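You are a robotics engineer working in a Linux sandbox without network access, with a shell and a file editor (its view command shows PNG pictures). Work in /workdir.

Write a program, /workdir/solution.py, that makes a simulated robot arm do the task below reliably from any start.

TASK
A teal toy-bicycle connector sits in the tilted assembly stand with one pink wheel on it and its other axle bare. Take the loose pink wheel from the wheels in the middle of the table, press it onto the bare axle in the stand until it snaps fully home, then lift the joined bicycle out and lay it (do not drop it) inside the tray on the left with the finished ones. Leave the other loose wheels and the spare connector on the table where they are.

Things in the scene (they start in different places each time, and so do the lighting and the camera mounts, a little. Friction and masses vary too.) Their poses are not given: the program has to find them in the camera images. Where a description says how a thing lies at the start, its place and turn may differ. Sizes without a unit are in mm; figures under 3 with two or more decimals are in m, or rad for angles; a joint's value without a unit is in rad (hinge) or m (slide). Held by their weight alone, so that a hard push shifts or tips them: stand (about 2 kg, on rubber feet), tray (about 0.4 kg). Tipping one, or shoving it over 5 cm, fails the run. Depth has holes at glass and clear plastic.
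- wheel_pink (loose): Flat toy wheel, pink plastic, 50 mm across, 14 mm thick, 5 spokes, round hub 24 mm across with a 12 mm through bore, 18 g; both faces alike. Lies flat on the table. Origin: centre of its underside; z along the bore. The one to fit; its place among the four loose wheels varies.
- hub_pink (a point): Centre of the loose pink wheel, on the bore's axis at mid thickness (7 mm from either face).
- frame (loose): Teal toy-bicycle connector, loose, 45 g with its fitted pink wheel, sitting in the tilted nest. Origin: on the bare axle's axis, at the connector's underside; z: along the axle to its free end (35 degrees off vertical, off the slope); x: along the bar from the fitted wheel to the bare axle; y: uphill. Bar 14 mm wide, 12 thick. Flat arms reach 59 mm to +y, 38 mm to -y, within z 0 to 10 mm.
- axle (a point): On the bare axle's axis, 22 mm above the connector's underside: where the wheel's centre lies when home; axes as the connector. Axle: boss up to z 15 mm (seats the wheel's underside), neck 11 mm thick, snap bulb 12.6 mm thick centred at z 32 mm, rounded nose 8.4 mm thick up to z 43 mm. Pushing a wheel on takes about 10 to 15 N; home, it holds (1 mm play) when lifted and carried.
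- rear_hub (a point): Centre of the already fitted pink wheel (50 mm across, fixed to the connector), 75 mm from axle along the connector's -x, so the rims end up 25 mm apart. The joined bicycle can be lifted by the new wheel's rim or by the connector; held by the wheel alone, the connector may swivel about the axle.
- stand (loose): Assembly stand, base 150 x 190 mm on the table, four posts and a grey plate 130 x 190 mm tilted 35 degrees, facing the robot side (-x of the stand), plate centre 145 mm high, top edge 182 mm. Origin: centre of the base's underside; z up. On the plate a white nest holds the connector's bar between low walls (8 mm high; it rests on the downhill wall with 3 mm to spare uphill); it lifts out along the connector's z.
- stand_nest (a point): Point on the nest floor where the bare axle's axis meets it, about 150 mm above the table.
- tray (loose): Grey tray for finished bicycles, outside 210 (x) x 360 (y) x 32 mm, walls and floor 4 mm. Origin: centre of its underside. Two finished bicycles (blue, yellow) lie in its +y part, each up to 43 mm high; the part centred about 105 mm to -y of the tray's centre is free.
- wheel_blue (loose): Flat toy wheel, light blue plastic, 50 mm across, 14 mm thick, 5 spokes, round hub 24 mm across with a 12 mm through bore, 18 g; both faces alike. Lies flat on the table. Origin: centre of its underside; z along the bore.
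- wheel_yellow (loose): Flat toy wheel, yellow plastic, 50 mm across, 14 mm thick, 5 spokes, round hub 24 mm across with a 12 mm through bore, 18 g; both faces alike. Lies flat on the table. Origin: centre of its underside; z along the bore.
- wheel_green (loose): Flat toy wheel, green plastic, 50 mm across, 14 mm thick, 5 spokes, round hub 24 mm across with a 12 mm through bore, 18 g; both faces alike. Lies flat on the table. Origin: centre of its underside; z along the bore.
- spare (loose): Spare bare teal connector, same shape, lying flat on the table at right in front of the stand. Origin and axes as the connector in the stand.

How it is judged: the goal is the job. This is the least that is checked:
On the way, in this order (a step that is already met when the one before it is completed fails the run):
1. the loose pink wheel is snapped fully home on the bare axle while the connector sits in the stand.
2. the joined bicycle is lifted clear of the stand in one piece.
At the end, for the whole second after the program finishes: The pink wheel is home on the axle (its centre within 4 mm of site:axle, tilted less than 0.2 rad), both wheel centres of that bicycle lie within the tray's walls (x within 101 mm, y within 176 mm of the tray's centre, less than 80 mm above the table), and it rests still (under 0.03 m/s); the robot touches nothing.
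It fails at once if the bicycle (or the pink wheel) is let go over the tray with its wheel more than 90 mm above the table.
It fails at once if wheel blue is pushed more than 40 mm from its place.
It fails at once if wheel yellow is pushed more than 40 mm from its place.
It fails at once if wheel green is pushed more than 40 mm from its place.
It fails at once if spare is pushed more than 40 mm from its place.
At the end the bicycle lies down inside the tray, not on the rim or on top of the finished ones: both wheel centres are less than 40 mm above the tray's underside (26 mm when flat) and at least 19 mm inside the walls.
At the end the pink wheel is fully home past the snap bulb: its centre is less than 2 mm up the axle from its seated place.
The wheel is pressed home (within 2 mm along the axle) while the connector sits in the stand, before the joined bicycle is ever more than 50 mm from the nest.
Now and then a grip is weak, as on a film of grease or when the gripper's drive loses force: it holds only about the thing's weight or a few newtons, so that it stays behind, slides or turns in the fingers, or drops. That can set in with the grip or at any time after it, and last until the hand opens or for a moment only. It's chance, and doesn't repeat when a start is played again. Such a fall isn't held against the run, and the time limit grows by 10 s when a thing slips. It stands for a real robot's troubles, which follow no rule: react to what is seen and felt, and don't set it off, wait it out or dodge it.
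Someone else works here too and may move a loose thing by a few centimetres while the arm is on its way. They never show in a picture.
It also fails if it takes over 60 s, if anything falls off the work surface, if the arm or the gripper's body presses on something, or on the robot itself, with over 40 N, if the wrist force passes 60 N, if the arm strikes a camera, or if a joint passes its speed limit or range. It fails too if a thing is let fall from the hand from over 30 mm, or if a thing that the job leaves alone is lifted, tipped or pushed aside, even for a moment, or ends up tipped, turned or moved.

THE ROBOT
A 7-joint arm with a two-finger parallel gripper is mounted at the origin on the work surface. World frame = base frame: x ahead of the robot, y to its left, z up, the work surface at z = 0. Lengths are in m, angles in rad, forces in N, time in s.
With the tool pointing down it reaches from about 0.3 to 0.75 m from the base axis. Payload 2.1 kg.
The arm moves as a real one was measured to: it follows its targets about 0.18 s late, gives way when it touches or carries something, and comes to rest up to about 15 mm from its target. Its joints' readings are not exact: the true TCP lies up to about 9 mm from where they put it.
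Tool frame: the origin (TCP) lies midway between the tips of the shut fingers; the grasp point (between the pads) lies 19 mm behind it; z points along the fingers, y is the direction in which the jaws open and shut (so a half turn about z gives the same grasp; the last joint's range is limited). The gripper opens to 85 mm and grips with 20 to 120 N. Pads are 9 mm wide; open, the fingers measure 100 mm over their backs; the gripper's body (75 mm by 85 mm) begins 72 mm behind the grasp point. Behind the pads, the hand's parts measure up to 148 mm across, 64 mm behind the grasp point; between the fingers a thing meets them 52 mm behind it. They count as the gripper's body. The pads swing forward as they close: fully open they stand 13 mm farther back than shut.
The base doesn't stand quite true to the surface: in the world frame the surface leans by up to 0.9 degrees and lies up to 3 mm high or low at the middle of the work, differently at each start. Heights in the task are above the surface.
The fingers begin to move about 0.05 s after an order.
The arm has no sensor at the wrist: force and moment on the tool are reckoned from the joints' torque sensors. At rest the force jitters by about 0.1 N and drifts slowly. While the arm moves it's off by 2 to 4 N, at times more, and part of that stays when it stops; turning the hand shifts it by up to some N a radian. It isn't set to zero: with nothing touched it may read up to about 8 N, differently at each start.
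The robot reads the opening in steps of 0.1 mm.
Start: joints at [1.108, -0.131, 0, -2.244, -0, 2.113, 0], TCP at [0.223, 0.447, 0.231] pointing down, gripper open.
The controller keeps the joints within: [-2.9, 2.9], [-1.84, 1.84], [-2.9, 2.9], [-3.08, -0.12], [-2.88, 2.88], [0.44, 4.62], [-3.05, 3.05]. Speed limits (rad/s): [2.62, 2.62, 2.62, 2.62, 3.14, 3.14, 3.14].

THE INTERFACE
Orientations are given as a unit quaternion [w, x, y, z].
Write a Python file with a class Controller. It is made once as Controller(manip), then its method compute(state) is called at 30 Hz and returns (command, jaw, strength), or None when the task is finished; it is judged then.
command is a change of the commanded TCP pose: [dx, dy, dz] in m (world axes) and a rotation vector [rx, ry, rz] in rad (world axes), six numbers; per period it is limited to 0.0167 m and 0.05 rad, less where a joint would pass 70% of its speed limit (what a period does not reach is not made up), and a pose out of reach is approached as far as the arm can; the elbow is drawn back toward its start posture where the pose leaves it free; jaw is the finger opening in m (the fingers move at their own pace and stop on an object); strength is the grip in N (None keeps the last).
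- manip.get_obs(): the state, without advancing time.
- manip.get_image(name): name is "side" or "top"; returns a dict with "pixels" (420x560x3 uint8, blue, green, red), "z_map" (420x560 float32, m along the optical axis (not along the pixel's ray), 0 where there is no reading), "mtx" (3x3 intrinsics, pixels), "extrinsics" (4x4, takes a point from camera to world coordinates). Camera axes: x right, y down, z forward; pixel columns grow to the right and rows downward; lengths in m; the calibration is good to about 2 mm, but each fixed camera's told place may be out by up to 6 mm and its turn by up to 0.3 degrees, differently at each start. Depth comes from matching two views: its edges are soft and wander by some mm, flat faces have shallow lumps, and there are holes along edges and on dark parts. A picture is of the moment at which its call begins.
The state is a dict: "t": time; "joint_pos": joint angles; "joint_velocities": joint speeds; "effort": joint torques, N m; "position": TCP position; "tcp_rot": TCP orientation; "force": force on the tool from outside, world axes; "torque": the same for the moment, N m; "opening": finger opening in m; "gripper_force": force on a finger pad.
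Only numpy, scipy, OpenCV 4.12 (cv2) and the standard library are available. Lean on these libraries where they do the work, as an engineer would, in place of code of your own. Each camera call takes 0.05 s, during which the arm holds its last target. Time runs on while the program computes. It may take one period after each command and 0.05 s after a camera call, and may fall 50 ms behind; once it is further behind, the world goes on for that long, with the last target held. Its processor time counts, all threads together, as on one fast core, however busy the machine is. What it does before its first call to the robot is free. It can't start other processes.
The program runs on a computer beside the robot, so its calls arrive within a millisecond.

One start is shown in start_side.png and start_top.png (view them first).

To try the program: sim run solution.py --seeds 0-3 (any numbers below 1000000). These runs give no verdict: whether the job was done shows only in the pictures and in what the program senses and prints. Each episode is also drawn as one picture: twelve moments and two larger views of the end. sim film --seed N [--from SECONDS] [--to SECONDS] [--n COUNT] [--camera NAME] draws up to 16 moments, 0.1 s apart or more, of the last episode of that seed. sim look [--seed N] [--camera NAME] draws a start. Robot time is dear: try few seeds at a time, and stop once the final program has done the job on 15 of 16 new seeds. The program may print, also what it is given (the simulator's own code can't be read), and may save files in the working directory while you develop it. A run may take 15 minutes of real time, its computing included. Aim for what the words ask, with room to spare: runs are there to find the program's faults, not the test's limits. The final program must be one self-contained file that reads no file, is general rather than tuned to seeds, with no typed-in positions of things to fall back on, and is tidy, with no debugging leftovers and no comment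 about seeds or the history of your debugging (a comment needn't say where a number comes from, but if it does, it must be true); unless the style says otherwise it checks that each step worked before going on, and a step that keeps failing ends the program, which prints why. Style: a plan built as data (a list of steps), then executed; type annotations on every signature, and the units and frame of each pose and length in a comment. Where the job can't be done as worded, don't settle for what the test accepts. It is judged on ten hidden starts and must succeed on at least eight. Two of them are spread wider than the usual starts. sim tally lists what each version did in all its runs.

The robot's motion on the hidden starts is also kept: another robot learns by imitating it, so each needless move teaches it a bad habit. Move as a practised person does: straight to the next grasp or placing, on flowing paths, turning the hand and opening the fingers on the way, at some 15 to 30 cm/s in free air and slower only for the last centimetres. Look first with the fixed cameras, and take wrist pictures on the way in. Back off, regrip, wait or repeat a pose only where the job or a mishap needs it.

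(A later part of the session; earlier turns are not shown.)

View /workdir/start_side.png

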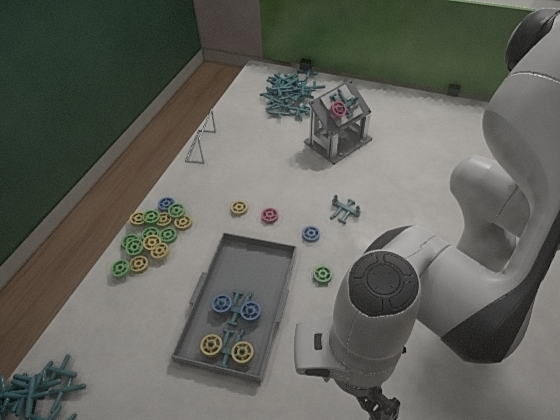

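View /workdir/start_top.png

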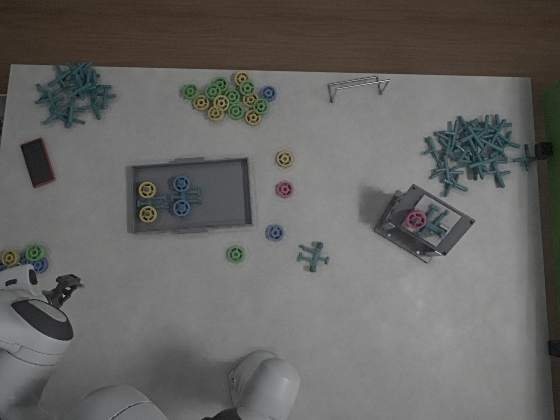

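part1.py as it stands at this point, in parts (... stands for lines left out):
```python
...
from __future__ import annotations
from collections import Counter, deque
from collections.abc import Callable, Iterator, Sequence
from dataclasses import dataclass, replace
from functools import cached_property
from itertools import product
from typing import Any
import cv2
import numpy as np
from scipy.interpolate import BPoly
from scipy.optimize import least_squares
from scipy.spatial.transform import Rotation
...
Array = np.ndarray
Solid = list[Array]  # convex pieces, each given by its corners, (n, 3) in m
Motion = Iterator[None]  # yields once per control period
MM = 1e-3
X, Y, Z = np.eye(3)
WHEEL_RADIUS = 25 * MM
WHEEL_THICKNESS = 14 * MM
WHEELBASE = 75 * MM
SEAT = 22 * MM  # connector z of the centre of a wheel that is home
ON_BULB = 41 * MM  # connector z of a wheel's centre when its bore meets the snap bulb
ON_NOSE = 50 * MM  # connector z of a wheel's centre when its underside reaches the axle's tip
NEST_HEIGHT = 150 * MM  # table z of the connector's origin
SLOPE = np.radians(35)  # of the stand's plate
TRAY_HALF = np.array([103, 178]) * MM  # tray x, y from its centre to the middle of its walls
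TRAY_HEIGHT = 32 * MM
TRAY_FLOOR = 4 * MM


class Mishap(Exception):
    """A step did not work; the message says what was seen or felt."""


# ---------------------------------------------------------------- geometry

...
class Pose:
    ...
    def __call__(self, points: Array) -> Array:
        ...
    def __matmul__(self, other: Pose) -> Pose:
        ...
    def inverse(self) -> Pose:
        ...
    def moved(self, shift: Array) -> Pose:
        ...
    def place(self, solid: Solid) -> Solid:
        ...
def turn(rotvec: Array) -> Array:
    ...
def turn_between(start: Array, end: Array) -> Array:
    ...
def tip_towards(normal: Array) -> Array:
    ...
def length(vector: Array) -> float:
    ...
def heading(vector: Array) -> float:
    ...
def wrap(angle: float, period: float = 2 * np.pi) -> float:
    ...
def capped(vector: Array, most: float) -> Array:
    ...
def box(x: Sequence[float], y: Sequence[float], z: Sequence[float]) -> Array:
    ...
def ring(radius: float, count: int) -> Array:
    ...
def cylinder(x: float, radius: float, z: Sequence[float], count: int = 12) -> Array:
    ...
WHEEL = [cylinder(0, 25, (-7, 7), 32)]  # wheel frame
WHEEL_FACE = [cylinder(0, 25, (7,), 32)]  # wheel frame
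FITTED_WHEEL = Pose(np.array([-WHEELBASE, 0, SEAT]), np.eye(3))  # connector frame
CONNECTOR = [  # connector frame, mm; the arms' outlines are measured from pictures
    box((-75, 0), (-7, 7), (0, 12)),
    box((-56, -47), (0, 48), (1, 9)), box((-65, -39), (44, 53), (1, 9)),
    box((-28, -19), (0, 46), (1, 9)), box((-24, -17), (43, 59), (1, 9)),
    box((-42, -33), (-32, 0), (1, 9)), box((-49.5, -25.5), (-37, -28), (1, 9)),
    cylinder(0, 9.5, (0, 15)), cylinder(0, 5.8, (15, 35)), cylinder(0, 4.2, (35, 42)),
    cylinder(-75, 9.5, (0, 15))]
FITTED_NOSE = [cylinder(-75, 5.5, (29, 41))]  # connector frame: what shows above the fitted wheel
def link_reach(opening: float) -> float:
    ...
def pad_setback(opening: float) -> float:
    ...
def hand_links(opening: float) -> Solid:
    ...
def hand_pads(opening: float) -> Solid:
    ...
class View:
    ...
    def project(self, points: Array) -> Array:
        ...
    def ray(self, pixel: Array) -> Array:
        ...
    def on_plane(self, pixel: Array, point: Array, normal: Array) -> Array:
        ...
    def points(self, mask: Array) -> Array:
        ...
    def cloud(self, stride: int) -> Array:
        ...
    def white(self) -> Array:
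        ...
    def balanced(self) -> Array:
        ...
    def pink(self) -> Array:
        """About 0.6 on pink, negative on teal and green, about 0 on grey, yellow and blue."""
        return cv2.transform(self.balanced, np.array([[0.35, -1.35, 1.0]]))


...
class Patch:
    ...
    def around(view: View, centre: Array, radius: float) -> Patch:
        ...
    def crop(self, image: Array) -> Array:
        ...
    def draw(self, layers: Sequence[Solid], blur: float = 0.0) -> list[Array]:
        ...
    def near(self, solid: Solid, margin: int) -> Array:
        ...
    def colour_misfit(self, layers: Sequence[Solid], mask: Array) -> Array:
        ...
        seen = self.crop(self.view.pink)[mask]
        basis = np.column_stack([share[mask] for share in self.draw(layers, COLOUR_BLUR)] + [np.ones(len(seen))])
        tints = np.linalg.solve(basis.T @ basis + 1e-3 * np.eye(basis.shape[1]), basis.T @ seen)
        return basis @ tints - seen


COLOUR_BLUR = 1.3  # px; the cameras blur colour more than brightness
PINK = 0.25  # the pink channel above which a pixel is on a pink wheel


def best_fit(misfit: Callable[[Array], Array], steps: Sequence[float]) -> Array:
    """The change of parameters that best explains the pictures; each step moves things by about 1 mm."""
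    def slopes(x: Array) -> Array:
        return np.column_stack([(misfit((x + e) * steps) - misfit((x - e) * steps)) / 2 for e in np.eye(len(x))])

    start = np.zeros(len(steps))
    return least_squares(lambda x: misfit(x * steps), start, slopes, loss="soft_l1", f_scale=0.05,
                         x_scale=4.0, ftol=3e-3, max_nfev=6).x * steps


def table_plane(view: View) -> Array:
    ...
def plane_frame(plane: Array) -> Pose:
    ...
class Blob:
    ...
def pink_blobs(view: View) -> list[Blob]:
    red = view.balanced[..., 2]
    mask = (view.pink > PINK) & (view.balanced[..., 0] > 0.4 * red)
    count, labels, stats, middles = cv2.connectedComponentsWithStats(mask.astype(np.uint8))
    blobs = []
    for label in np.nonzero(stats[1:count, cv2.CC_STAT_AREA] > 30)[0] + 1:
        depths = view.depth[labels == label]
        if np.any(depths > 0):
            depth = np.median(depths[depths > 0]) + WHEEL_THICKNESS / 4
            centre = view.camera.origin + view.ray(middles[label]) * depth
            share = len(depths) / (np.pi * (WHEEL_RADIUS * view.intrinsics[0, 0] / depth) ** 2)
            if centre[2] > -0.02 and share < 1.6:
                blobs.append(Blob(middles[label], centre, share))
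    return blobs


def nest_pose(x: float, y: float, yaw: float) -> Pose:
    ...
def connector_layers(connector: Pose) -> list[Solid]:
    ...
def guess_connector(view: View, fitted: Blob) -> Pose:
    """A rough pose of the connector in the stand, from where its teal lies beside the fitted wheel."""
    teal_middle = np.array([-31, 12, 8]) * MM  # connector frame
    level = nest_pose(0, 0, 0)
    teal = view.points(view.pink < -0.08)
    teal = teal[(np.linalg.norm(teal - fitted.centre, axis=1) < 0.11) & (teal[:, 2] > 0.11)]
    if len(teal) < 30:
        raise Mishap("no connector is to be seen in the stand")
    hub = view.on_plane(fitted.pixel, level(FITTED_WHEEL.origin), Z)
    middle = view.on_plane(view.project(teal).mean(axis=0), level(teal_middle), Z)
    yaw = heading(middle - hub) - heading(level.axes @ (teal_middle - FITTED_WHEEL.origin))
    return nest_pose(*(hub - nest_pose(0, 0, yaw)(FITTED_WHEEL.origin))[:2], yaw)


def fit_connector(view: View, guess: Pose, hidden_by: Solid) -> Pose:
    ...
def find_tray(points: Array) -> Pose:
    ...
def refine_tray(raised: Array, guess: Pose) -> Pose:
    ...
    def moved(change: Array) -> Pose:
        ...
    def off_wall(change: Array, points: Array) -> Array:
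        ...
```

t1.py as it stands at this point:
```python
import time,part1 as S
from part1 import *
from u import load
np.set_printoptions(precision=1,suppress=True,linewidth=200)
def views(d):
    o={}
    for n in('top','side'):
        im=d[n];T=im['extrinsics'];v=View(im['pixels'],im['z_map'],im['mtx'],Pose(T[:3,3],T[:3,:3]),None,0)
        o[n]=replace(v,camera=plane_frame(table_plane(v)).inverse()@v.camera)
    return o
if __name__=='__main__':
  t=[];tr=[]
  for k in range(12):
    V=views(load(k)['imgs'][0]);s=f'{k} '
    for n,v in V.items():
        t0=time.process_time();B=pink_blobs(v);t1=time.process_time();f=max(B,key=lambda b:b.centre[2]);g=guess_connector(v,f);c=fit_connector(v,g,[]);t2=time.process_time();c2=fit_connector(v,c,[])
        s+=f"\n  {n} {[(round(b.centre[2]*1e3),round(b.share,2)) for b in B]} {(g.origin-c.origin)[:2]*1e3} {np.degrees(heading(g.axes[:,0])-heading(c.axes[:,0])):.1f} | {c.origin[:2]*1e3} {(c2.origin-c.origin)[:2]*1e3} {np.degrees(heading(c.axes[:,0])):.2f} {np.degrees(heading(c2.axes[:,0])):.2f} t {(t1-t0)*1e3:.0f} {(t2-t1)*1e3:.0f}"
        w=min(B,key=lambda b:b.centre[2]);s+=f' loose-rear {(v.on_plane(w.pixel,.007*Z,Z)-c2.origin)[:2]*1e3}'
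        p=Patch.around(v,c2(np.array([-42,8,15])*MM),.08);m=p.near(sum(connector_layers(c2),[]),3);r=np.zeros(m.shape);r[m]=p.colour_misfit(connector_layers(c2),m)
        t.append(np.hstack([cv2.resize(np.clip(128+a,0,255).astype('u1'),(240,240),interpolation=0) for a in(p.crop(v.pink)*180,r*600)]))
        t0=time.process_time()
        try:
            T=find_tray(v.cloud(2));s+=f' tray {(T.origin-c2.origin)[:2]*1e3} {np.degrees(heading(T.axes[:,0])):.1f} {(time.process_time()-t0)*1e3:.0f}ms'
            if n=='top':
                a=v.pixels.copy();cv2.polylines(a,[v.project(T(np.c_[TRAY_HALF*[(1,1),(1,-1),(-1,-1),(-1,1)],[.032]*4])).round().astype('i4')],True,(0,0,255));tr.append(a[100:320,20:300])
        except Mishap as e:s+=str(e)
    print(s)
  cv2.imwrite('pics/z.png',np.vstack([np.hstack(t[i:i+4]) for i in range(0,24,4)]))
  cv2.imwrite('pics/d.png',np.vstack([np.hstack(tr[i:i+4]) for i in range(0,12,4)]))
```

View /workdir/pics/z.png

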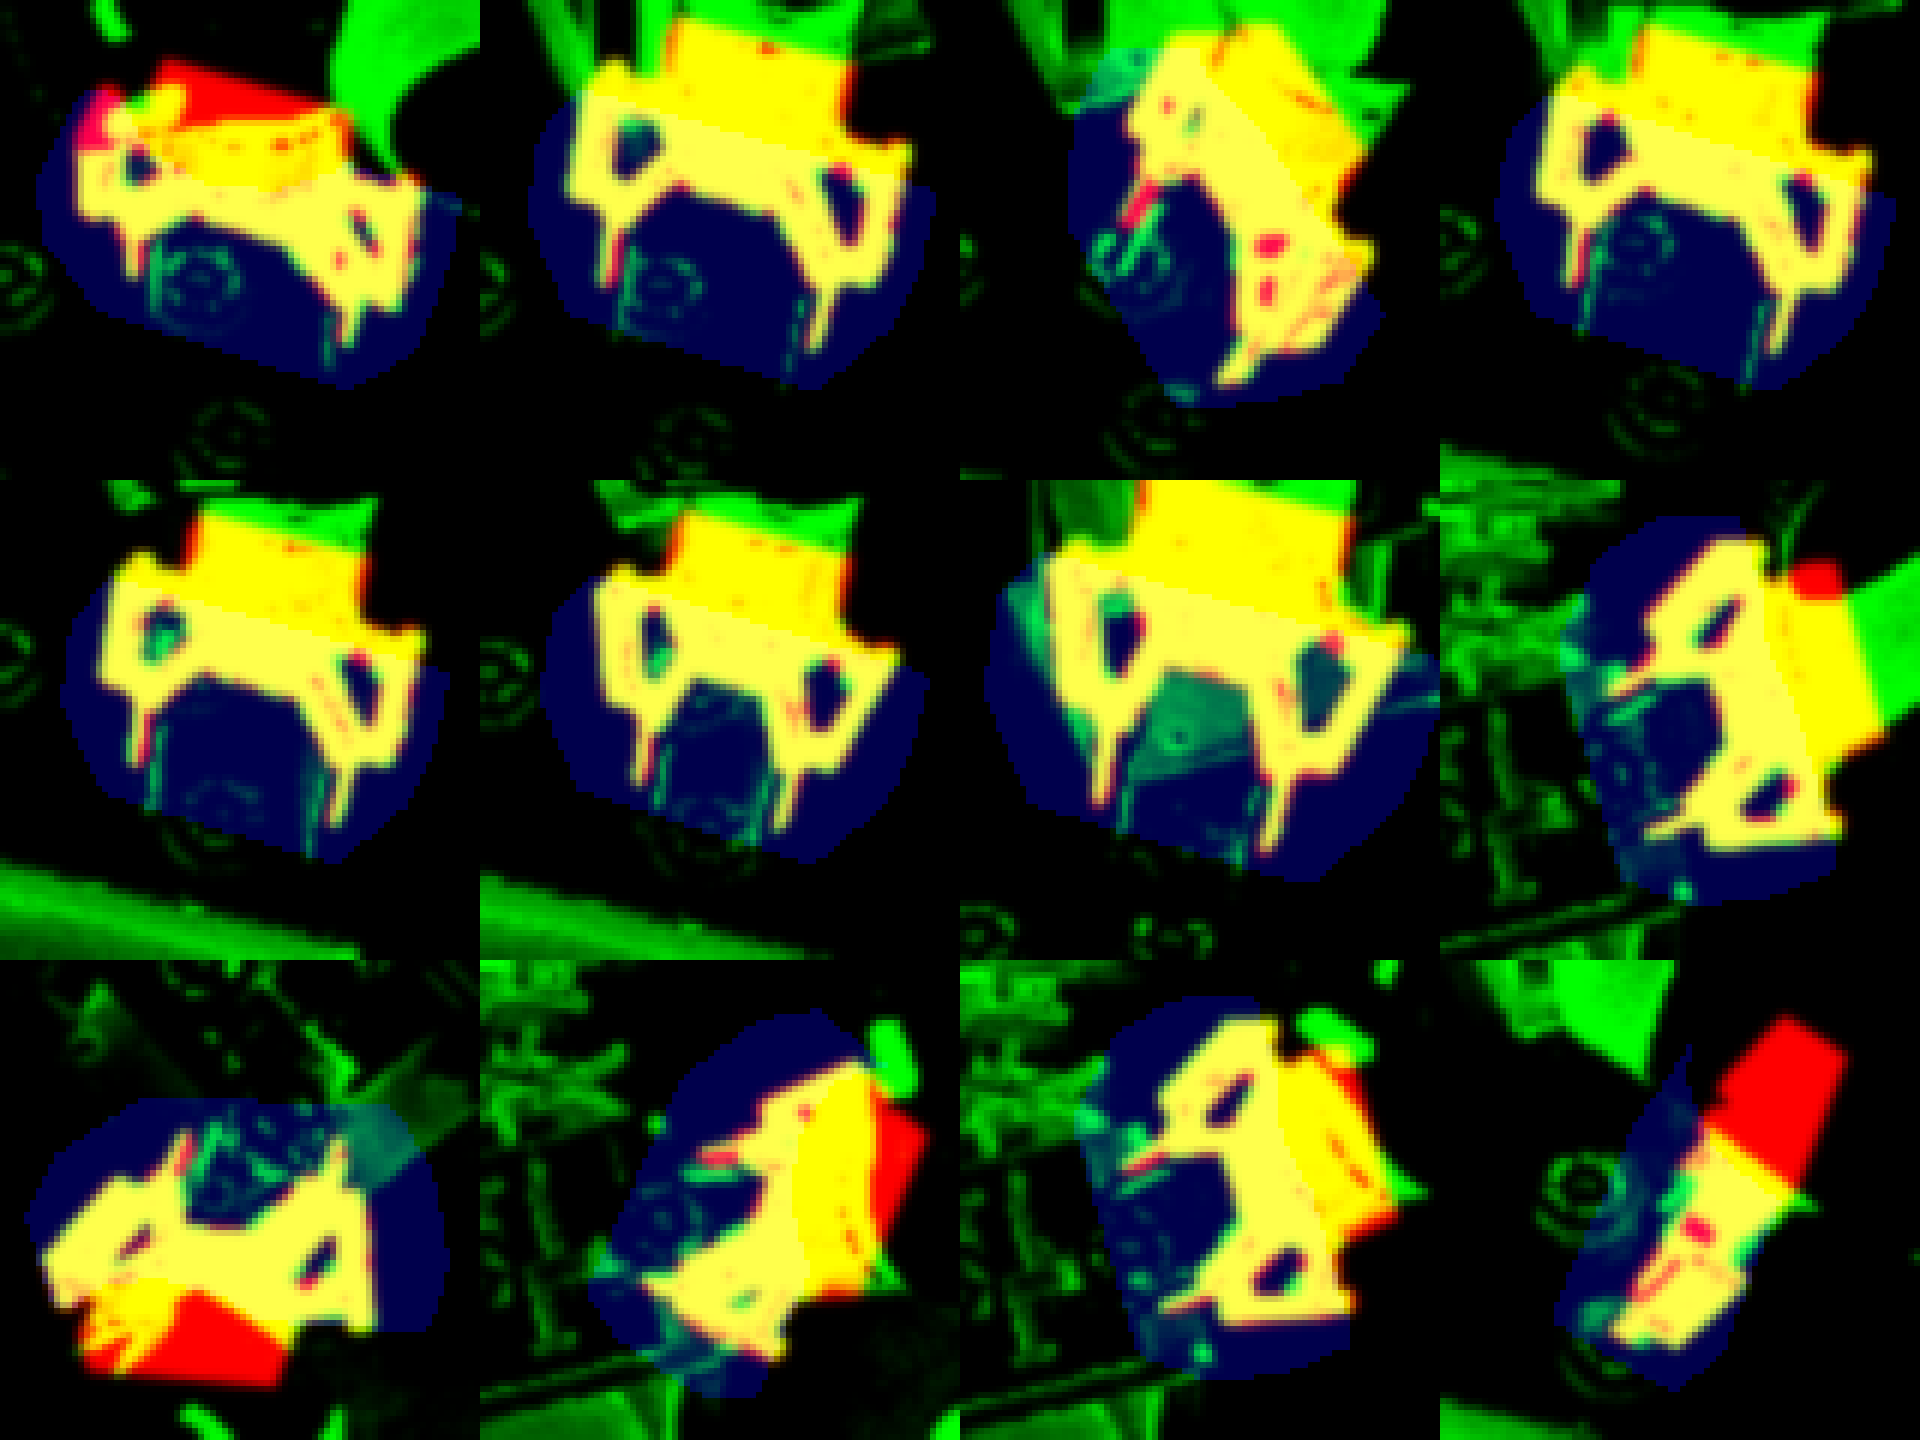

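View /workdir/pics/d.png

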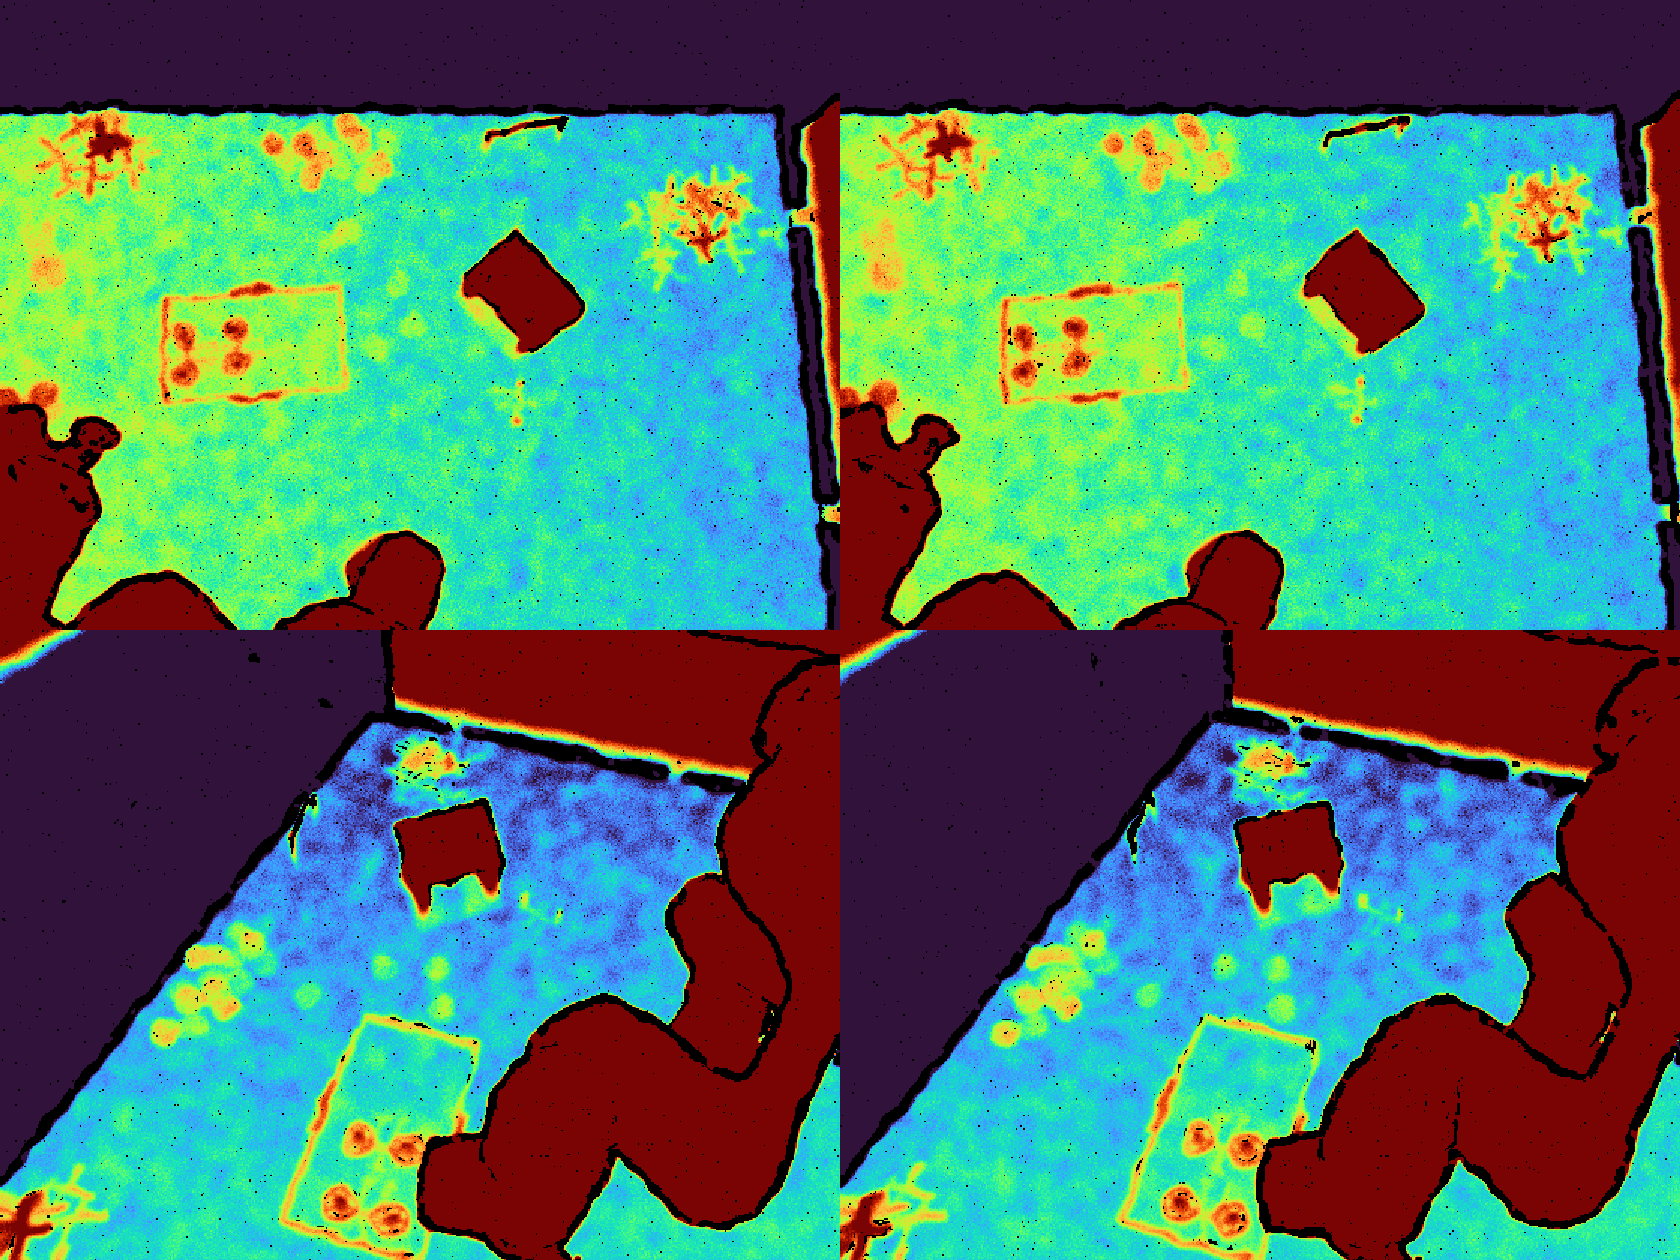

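```bash
cd /workdir; cat > t2.py <<'E'
from t1 import *
np.set_printoptions(precision=2)
t=[]
for k in range(12):
    V=views(load(k)['imgs'][0])
    for n,v in V.items():
        N,L,st,ce=cv2.connectedComponentsWithStats((v.pink>.1).astype('u1'));s=f'{k} {n} {v.white} '
        for i in range(1,N):
            if st[i,4]>25:
                P=v.points(L==i)
                if len(P):s+=f'\n     a{st[i,4]} z{np.median(P[:,2]):.2f} p{np.percentile(v.pink[L==i],75):.2f} {np.median(v.balanced[L==i],0)}'
        P=v.points(v.pink<-.04);vals=v.pink[(v.pink<-.04)&(v.depth>0)];k2=(P[:,2]>.12)&(P[:,2]<.2)&(P[:,1]<-.1)&(P[:,1]>-.5)&(P[:,0]>.3)&(P[:,0]<.7)
        print(s,'teal',k2.sum(),np.percentile(vals[k2],[10,50]))
E
python3 t2.py
```

```text
0 top [142. 144. 144.] 
     a37 z-0.75 p0.10 [0.39 0.46 0.58]
     a36 z-0.75 p0.10 [0.38 0.45 0.58]
     a97 z-0.75 p0.10 [0.37 0.44 0.57]
     a34 z-0.74 p0.10 [0.38 0.45 0.58]
     a29 z-0.75 p0.10 [0.39 0.46 0.58]
     a58 z-0.75 p0.10 [0.39 0.46 0.58]
     a49 z-0.76 p0.10 [0.38 0.45 0.58]
     a34 z-0.75 p0.10 [0.38 0.45 0.58]
     a83 z-0.75 p0.10 [0.38 0.45 0.58]
     a49 z-0.75 p0.10 [0.38 0.45 0.58]
     a102 z-0.75 p0.10 [0.39 0.46 0.58]
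     a35 z-0.76 p0.10 [0.38 0.45 0.58]
     a284 z0.00 p0.16 [0.48 0.47 0.63]
     a351 z0.16 p0.31 [0.87 0.77 0.99]
     a287 z0.00 p0.27 [0.58 0.5  0.69] teal 423 [-0.16 -0.1 ]
0 side [129. 135. 139.] 
     a324 z0.17 p0.34 [0.82 0.7  0.95]
     a326 z0.01 p0.34 [0.56 0.45 0.71]
     a30 z-0.74 p0.10 [0.38 0.44 0.57]
     a33 z-0.75 p0.10 [0.36 0.42 0.55]
     a37 z-0.75 p0.10 [0.38 0.44 0.57] teal 368 [-0.16 -0.1 ]
1 top [139. 141. 141.] 
     a218 z0.00 p0.15 [0.53 0.52 0.65]
     a331 z0.17 p0.29 [0.58 0.48 0.69]
     a279 z0.01 p0.34 [0.71 0.6  0.86] teal 507 [-0.15 -0.09]
1 side [133. 138. 140.] 
     a268 z0.17 p0.35 [0.6  0.49 0.71]
     a318 z0.01 p0.42 [0.7  0.58 0.86] teal 304 [-0.13 -0.09]
2 top [131. 128. 127.] 
     a49 z0.00 p0.12 [0.34 0.34 0.45]
     a74 z0.01 p0.12 [0.48 0.47 0.57]
     a322 z0.16 p0.30 [0.58 0.48 0.69]
     a282 z0.00 p0.33 [0.62 0.52 0.76] teal 416 [-0.14 -0.09]
2 side [137. 140. 145.] 
     a274 z0.17 p0.33 [0.62 0.52 0.77]
     a264 z0.01 p0.39 [0.64 0.53 0.8 ] teal 374 [-0.12 -0.07]
3 top [145. 144. 143.] 
     a255 z0.00 p0.17 [0.44 0.44 0.6 ]
     a320 z0.16 p0.31 [0.54 0.44 0.68]
     a284 z0.01 p0.31 [0.67 0.58 0.8 ] teal 655 [-0.16 -0.09]
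3 side [132. 134. 136.] 
     a209 z0.17 p0.34 [0.5  0.42 0.64]
     a336 z0.01 p0.38 [0.64 0.54 0.82] teal 250 [-0.12 -0.08]
4 top [147. 144. 147.] 
     a314 z0.16 p0.32 [0.67 0.57 0.8 ]
     a256 z0.01 p0.31 [0.56 0.48 0.7 ]
     a101 z0.00 p0.13 [0.3  0.3  0.42] teal 636 [-0.16 -0.09]
4 side [143.7 144.7 151. ] 
     a93 z-0.70 p0.10 [0.24 0.3  0.43]
     a268 z0.17 p0.26 [0.7  0.63 0.83]
     a498 z-0.70 p0.11 [0.24 0.31 0.44]
     a44 z-0.72 p0.10 [0.23 0.3  0.43]
     a291 z0.01 p0.27 [0.56 0.5  0.69] teal 502 [-0.1  -0.06]
5 top [127. 127. 125.] 
     a245 z0.00 p0.15 [0.41 0.4  0.54]
     a348 z0.16 p0.34 [0.62 0.5  0.76]
     a290 z0.00 p0.34 [0.67 0.57 0.82] teal 424 [-0.16 -0.1 ]
5 side [132. 135. 138.] 
     a290 z0.17 p0.39 [0.66 0.54 0.82]
     a322 z0.01 p0.41 [0.69 0.58 0.87] teal 292 [-0.13 -0.08]
6 top [130. 126. 125.] 
     a212 z0.00 p0.16 [0.37 0.37 0.5 ]
     a320 z0.16 p0.24 [0.81 0.75 0.94]
     a259 z0.01 p0.25 [0.61 0.55 0.72] teal 389 [-0.11 -0.07]
6 side [135. 137. 140.] 
     a261 z0.17 p0.36 [0.7  0.59 0.84]
     a259 z0.01 p0.35 [0.54 0.46 0.69] teal 280 [-0.13 -0.08]
7 top [129. 131. 130.] 
     a219 z0.00 p0.14 [0.3  0.31 0.43]
     a338 z0.17 p0.33 [0.61 0.52 0.75]
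     a280 z0.00 p0.32 [0.65 0.56 0.78] teal 472 [-0.15 -0.1 ]
7 side [143. 148. 152.] 
     a240 z0.17 p0.22 [0.69 0.61 0.78]
     a239 z0.01 p0.29 [0.62 0.55 0.76] teal 176 [-0.07 -0.05]
8 top [145. 145. 145.] 
     a269 z0.00 p0.15 [0.48 0.46 0.61]
     a341 z0.16 p0.28 [0.54 0.45 0.66]
     a288 z0.01 p0.32 [0.66 0.57 0.79] teal 413 [-0.15 -0.09]
8 side [139. 143. 144.] 
     a288 z0.16 p0.25 [0.55 0.48 0.66]
     a317 z0.01 p0.35 [0.63 0.55 0.8 ] teal 271 [-0.1  -0.07]
9 top [139. 142. 143.] 
     a180 z0.00 p0.14 [0.44 0.43 0.56]
     a344 z0.16 p0.35 [0.73 0.61 0.84]
     a282 z0.01 p0.34 [0.71 0.62 0.84] teal 432 [-0.17 -0.1 ]
9 side [130. 137. 140.] 
     a296 z0.17 p0.34 [0.75 0.63 0.87]
     a285 z0.01 p0.38 [0.74 0.64 0.9 ] teal 260 [-0.12 -0.08]
10 top [123. 124. 125.] 
     a734 z-0.75 p0.10 [0.32 0.4  0.54]
     a157 z-0.75 p0.10 [0.33 0.41 0.54]
     a155 z-0.75 p0.10 [0.31 0.4  0.53]
     a46 z-0.74 p0.10 [0.33 0.42 0.55]
     a63 z-0.75 p0.10 [0.32 0.4  0.54]
     a57 z-0.76 p0.10 [0.31 0.4  0.53]
     a43 z-0.76 p0.10 [0.31 0.4  0.53]
     a223 z-0.75 p0.10 [0.32 0.4  0.54]
     a129 z-0.75 p0.10 [0.32 0.4  0.54]
     a344 z-0.75 p0.10 [0.31 0.4  0.53]
     a49 z-0.75 p0.11 [0.29 0.37 0.5 ]
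     a198 z0.00 p0.16 [0.46 0.45 0.58]
     a321 z0.16 p0.33 [0.61 0.51 0.73]
     a266 z0.00 p0.26 [0.65 0.58 0.75] teal 439 [-0.15 -0.1 ]
10 side [129. 135. 137.] 
     a18305 z-0.75 p0.11 [0.39 0.47 0.61]
     a254 z0.17 p0.31 [0.68 0.59 0.8 ]
     a289 z0.01 p0.23 [0.75 0.69 0.85]
     a472 z-0.74 p0.12 [0.42 0.5  0.65] teal 207 [-0.1  -0.07]
11 top [154. 156. 156.] 
     a337 z0.17 p0.31 [0.66 0.56 0.77]
     a276 z0.01 p0.33 [0.67 0.58 0.81] teal 575 [-0.15 -0.09]
11 side [142. 148. 151.] 
     a255 z0.17 p0.25 [0.65 0.57 0.76]
     a300 z0.01 p0.29 [0.65 0.57 0.79] teal 274 [-0.1  -0.07]
```

```bash
cd /workdir; python3 - <<'E'
s=open('part1.py').read()
s=s.replace("PINK = 0.25 ","PINK = 0.12 ").replace("About 0.6 on pink","About 0.3 on pink").replace("view.pink < -0.08","view.pink < -0.035").replace("f_scale=0.05","f_scale=0.03")
s=s.replace("""    red = view.balanced[..., 2]
    mask = (view.pink > PINK) & (view.balanced[..., 0] > 0.4 * red)
""","""    mask = (view.pink > PINK) & (view.balanced[..., 0] > 0.95 * view.balanced[..., 1])
""")
s=s.replace("if centre[2] > -0.02 and share < 1.6:","if centre[2] > -0.02 and length(centre[:2]) < REACH:")
s=s.replace("TRAY_FLOOR = 4 * MM\n","TRAY_FLOOR = 4 * MM\nREACH = 0.78  # m from the base axis\n")
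open('part1.py','w').write(s)
E
sed -i 's/round(b.share,2)/round(float(b.share),2)/' t1.py
OPENBLAS_NUM_THREADS=1 python3 t1.py
```

View /workdir/pics/z.png

View /workdir/pics/d.png

```text
0 
  top [(160, 1.22), (2, 1.27)] [-0.1  0.8] -0.8 | [ 480.5 -266.2] [ 0. -0.] -139.52 -139.52 t 10 27 loose-rear [-47.5 299.1] tray [-40.5 541.5] 4.0 27ms
  side [(163, 1.26), (7, 1.15)] [-2.3  3.4] -2.8 | [ 474.  -264.9] [0. 0.] -139.45 -139.45 t 6 39 loose-rear [-49.9 297.9] tray [-40.9 538.6] 4.5 18ms
1 
  top [(164, 1.26), (3, 1.34)] [5.7 1.9] 3.4 | [ 584.9 -323.9] [-0.1 -0. ] -96.19 -96.26 t 6 39 loose-rear [-98.8 318.9] tray [-195.4  701.2] -1.3 19ms
  side [(166, 1.1), (3, 1.22)] [4.6 2.7] 2.9 | [ 581.2 -316.9] [-0. -0.] -97.15 -97.15 t 4 30 loose-rear [-96.4 316.1] tray [-193.2  694. ] -1.5 19ms
2 
  top [(160, 1.24), (1, 1.37)] [1.6 0. ] 0.6 | [ 552.  -303.3] [-0. -0.] -119.64 -119.64 t 5 27 loose-rear [-72.9 171.8] tray [-61.7 645.6] 1.2 18ms
  side [(164, 1.18), (5, 1.18)] [1.1 0.9] 0.5 | [ 554.3 -295.1] [0. 0.] -119.65 -119.65 t 4 27 loose-rear [-72.8 170.5] tray [-63.1 637.7] 1.0 19ms
3 
  top [(161, 1.19), (5, 1.29)] [0.5 1.2] -0.5 | [ 477.1 -421.5] [0. 0.] -91.88 -91.88 t 6 25 loose-rear [-44.3 470.8] tray [ 59.9 878.6] 3.4 18ms
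  side [(168, 0.93), (5, 1.21)] [8.7 2.8] 6.3 | [ 480.4 -431.9] [-0.  0.] -92.47 -92.46 t 4 43 loose-rear [-45.1 469.3] tray [ 60.1 876.6] 4.1 18ms
4 
  top [(159, 1.21), (2, 1.26)] [ 6.7 -2.1] 5.0 | [ 569.4 -272.2] [-0. -0.] -126.08 -126.08 t 6 32 loose-rear [ 72.1 333.6] tray [-160.8  600.9] 4.7 18ms
  side [(164, 1.1), (4, 1.07)] [-0.6  1.2] -0.7 | [ 575.  -271.4] [ 0. -0.] -127.57 -127.58 t 4 27 loose-rear [ 69.3 334.1] tray [-162.7  601. ] 5.9 20ms
5 
  top [(160, 1.26), (1, 1.33)] [1.1 1.2] 0.5 | [ 502.9 -278.4] [0. 0.] -105.81 -105.81 t 6 26 loose-rear [ 19.5 316.2] tray [-93.1 726.1] 2.0 16ms
  side [(165, 1.18), (6, 1.22)] [2.8 0.8] 1.9 | [ 505.9 -275.8] [-0.2  0.1] -105.70 -105.81 t 4 21 loose-rear [ 17.1 314.8] tray [-95.7 722.6] 1.7 14ms
6 
  top [(161, 1.15), (4, 1.19)] [0.3 0.8] -0.4 | [ 532.4 -389.2] [0. 0.] -113.03 -113.03 t 7 28 loose-rear [ 11.  269.3] tray [  4.3 780.4] -5.8 19ms
  side [(165, 1.12), (6, 1.1)] [ 4.6 -0.9] 3.3 | [ 531.5 -377.3] [0. 0.] -113.86 -113.86 t 4 33 loose-rear [ 11.7 265.6] tray [  8.  774.1] -6.4 19ms
7 
  top [(162, 1.27), (1, 1.29)] [2.4 0.4] 1.0 | [ 554.6 -333.3] [-0.  0.] -117.44 -117.49 t 7 35 loose-rear [-41.6 227.1] tray [-97.1 691.8] -3.8 21ms
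  side [(168, 0.96), (6, 1.0)] [1.7 0.3] 0.9 | [ 551.  -338.1] [-0.4  0.1] -118.32 -118.64 t 4 35 loose-rear [-41.8 225.9] tray [-96.8 687.8] -3.5 23ms
8 
  top [(159, 1.25), (3, 1.31)] [2.3 0.9] 0.9 | [ 527.8 -217.9] [-0.1  0. ] -104.28 -104.36 t 8 37 loose-rear [-106.3  254.5] tray [-92.4 498.9] -2.2 23ms
  side [(161, 1.03), (7, 1.13)] [3.2 2.1] 1.5 | [ 529.5 -212.6] [0. 0.] -104.53 -104.53 t 5 33 loose-rear [-106.4  252.9] tray [-90.4 494.7] -1.9 21ms
9 
  top [(159, 1.29), (2, 1.32)] [-0.3  0.9] -0.9 | [ 501.9 -310.9] [-0. -0.] -120.40 -120.40 t 7 28 loose-rear [-30.8 226.7] tray [-126.  577.] -0.9 19ms
  side [(163, 1.23), (7, 1.19)] [0.5 1.2] -0.0 | [ 498.2 -303. ] [ 0.1 -0.1] -120.15 -120.04 t 4 29 loose-rear [-32.9 225.3] tray [-130.6  573.9] 0.1 18ms
10 
  top [(162, 1.21), (0, 1.25)] [1.9 1. ] 1.2 | [ 518.7 -317.5] [0. 0.] -95.78 -95.78 t 7 33 loose-rear [-26.6 401.1] tray [ 38.  752.2] 3.9 22ms
  side [(166, 1.04), (7, 1.02)] [7.5 2.4] 5.5 | [ 518.7 -307.1] [-0. -0.] -95.29 -95.28 t 4 38 loose-rear [-29.2 398.1] tray [ 33.7 749.6] 4.8 21ms
11 
  top [(163, 1.25), (5, 1.3)] [ 2.9 -1.9] 1.8 | [ 453.1 -436.9] [0. 0.] -147.33 -147.33 t 6 31 loose-rear [-16.4 505.8] tray [ 63.1 829.4] -1.5 21ms
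  side [(165, 1.18), (6, 1.09)] [-3.2  6.4] -4.6 | [ 465.5 -439.6] [ 0. -0.] -148.02 -148.02 t 5 42 loose-rear [-17.4 506.3] tray [ 61.4 828.2] -2.1 21ms
```

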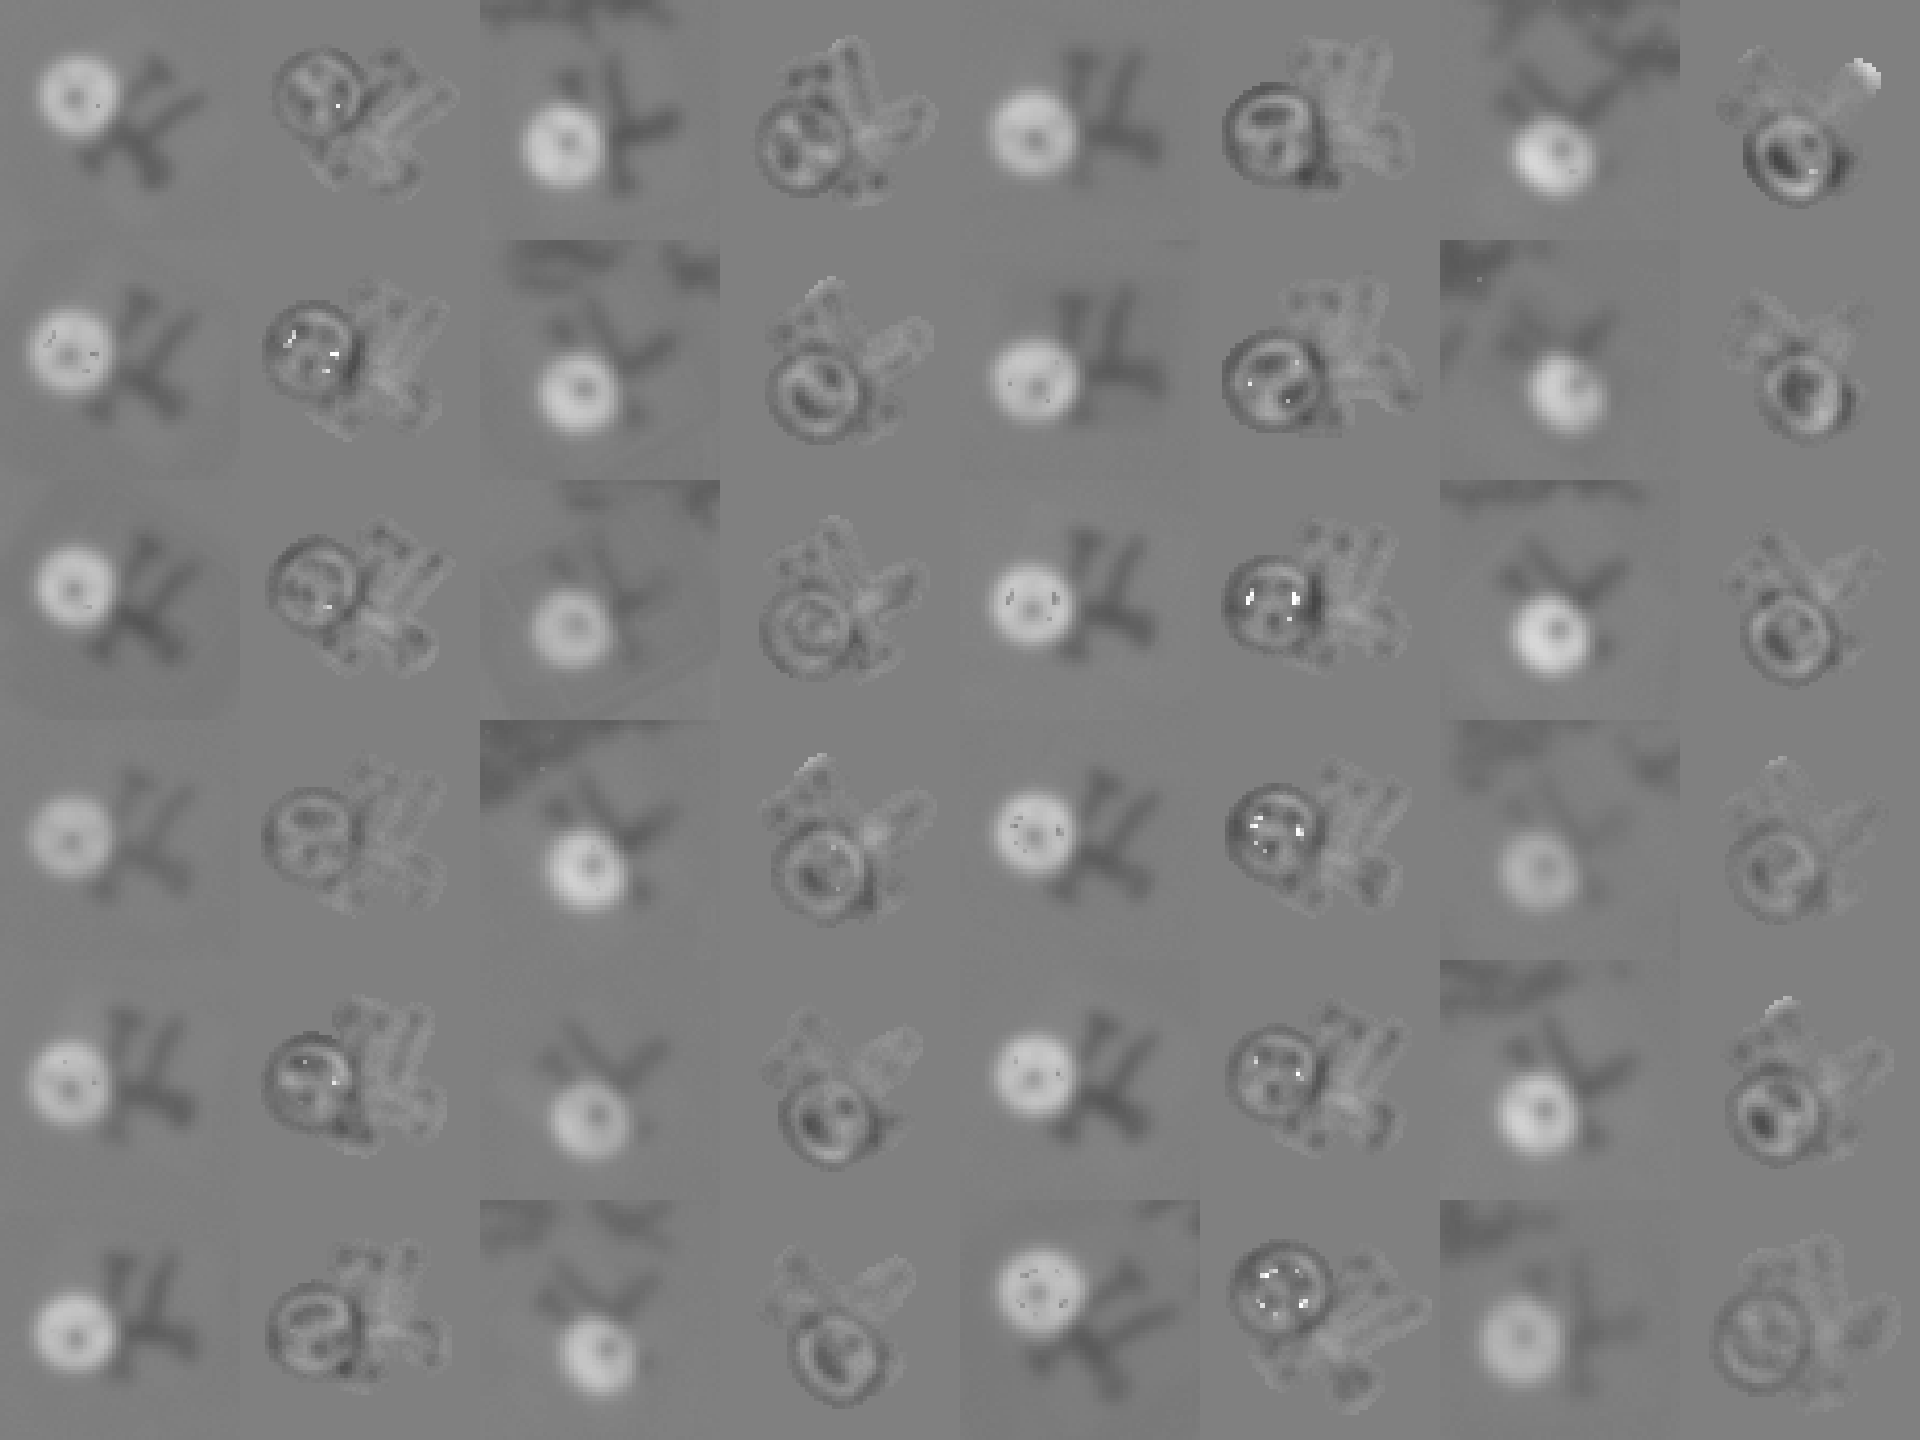

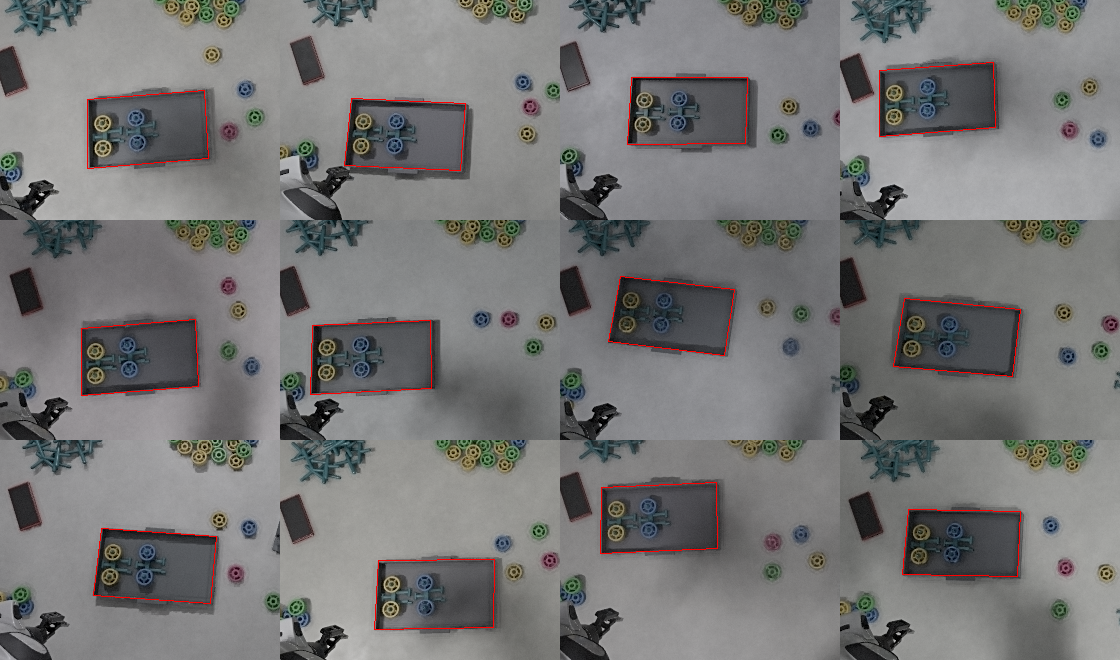

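```bash
cd /workdir; cat > t3.py <<'E'
from t1 import *
np.set_printoptions(precision=2)
D=[]
for k in range(12):
    for n,v in views(load(k)['imgs'][0]).items():
        f=max(pink_blobs(v),key=lambda b:b.centre[2]);D.append([v,fit_connector(v,guess_connector(v,f),[])])
P0=dict(blur=17,r=25,sx=-51.5,sw=4.5,sy=48.5,sl=13,fx=-23.5,fw=4.5,hx=-20.5,hw=3.5,hy=59,px=-37.5,py=-32.5,pl=12,z=5,zt=4,boss=9.5,nose=42,rn=5.5,rz=41,face=25,bw=7)
def setp(x):
    p=type('P',(),dict(zip(P0,x)));S.COLOUR_BLUR=p.blur/10;S.WHEEL=[cylinder(0,p.r,(-7,7),32)];S.WHEEL_FACE=[cylinder(0,p.face,(7,),32)];z=(p.z-p.zt,p.z+p.zt)
    S.CONNECTOR=[box((-75,0),(-p.bw,p.bw),(0,12)),box((p.sx-p.sw,p.sx+p.sw),(0,p.sy),z),box((p.sx-p.sl,p.sx+p.sl),(p.sy-p.sw,p.sy+p.sw),z),box((p.fx-p.fw,p.fx+p.fw),(0,46),z),box((p.hx-p.hw,p.hx+p.hw),(43,p.hy),z),
      box((p.px-p.sw,p.px+p.sw),(p.py,0),z),box((p.px-p.pl,p.px+p.pl),(p.py-p.sw,p.py+p.sw),z),cylinder(0,p.boss,(0,15)),cylinder(0,5.8,(15,35)),cylinder(0,4.2,(35,p.nose)),cylinder(-75,p.boss,(0,15))]
    S.FITTED_NOSE=[cylinder(-75,p.rn,(29,p.rz))]
x=np.array(list(P0.values()),float);x0=x.copy()
for it in range(4):
    setp(x)
    for d in D:
        v=d[0];d[1]=c=fit_connector(v,fit_connector(v,d[1],[]),[]);p=Patch.around(v,c(np.array([-42,8,15])*MM),.08);d[2:]=[p,p.near(sum(connector_layers(c),[]),3)]
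    y=np.degrees([heading(d[1].axes[:,0]) for d in D]);e=y[::2]-y[1::2];print(e,e.mean(),e.std())
    def res(x):
        setp(x);return np.concatenate([p.colour_misfit(connector_layers(c),m) for v,c,p,m in D]+[(x-x0)*.02])
    r=least_squares(res,x,lambda x:np.array([(res(x+e*.6)-res(x-e*.6))/1.2 for e in np.eye(len(x))]).T,loss='soft_l1',f_scale=.02,max_nfev=4);x=r.x
    print(r.cost,{k:round(float(a),1) for k,a in zip(P0,x)})
E
OPENBLAS_NUM_THREADS=1 python3 t3.py
```

```text
[-0.6   0.63 -0.48  1.04  0.67 -0.04  0.75  1.02  0.28 -0.25 -0.5   0.36] 0.24043810710275673 0.5735244750174107
2.081755685917116 {'blur': 18.7, 'r': 25.1, 'sx': -51.8, 'sw': 3.8, 'sy': 48.4, 'sl': 11.1, 'fx': -24.0, 'fw': 4.7, 'hx': -20.2, 'hw': 3.0, 'hy': 59.2, 'px': -37.3, 'py': -33.1, 'pl': 9.7, 'z': 5.2, 'zt': 1.8, 'boss': 7.3, 'nose': 37.8, 'rn': 6.0, 'rz': 37.0, 'face': 23.7, 'bw': 6.0}
[-0.34  0.94 -0.32  1.04  0.67 -0.21  0.48  0.49  0.12 -0.28 -0.51  0.4 ] 0.2068321311815815 0.5131531356222865
1.9921009750995402 {'blur': 18.7, 'r': 25.1, 'sx': -51.8, 'sw': 3.8, 'sy': 48.4, 'sl': 11.1, 'fx': -24.0, 'fw': 4.7, 'hx': -20.2, 'hw': 3.0, 'hy': 59.2, 'px': -37.3, 'py': -33.1, 'pl': 9.7, 'z': 5.2, 'zt': 1.8, 'boss': 7.3, 'nose': 37.8, 'rn': 6.0, 'rz': 37.0, 'face': 23.7, 'bw': 6.0}
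[-0.34  0.94 -0.32  1.04  0.67 -0.21  0.48  0.49  0.12 -0.28 -0.51  0.38] 0.20524075295029576 0.5122067734112234
1.9913232866082056 {'blur': 18.7, 'r': 25.1, 'sx': -51.8, 'sw': 3.8, 'sy': 48.4, 'sl': 11.1, 'fx': -24.0, 'fw': 4.7, 'hx': -20.2, 'hw': 3.0, 'hy': 59.2, 'px': -37.3, 'py': -33.1, 'pl': 9.7, 'z': 5.2, 'zt': 1.8, 'boss': 7.3, 'nose': 37.8, 'rn': 6.0, 'rz': 37.0, 'face': 23.7, 'bw': 6.0}
[-0.34  0.94 -0.32  1.04  0.67 -0.21  0.48  0.49  0.12 -0.28 -0.51  0.38] 0.20523721765062083 0.512211680929612
1.9913232866082056 {'blur': 18.7, 'r': 25.1, 'sx': -51.8, 'sw': 3.8, 'sy': 48.4, 'sl': 11.1, 'fx': -24.0, 'fw': 4.7, 'hx': -20.2, 'hw': 3.0, 'hy': 59.2, 'px': -37.3, 'py': -33.1, 'pl': 9.7, 'z': 5.2, 'zt': 1.8, 'boss': 7.3, 'nose': 37.8, 'rn': 6.0, 'rz': 37.0, 'face': 23.7, 'bw': 6.0}
```

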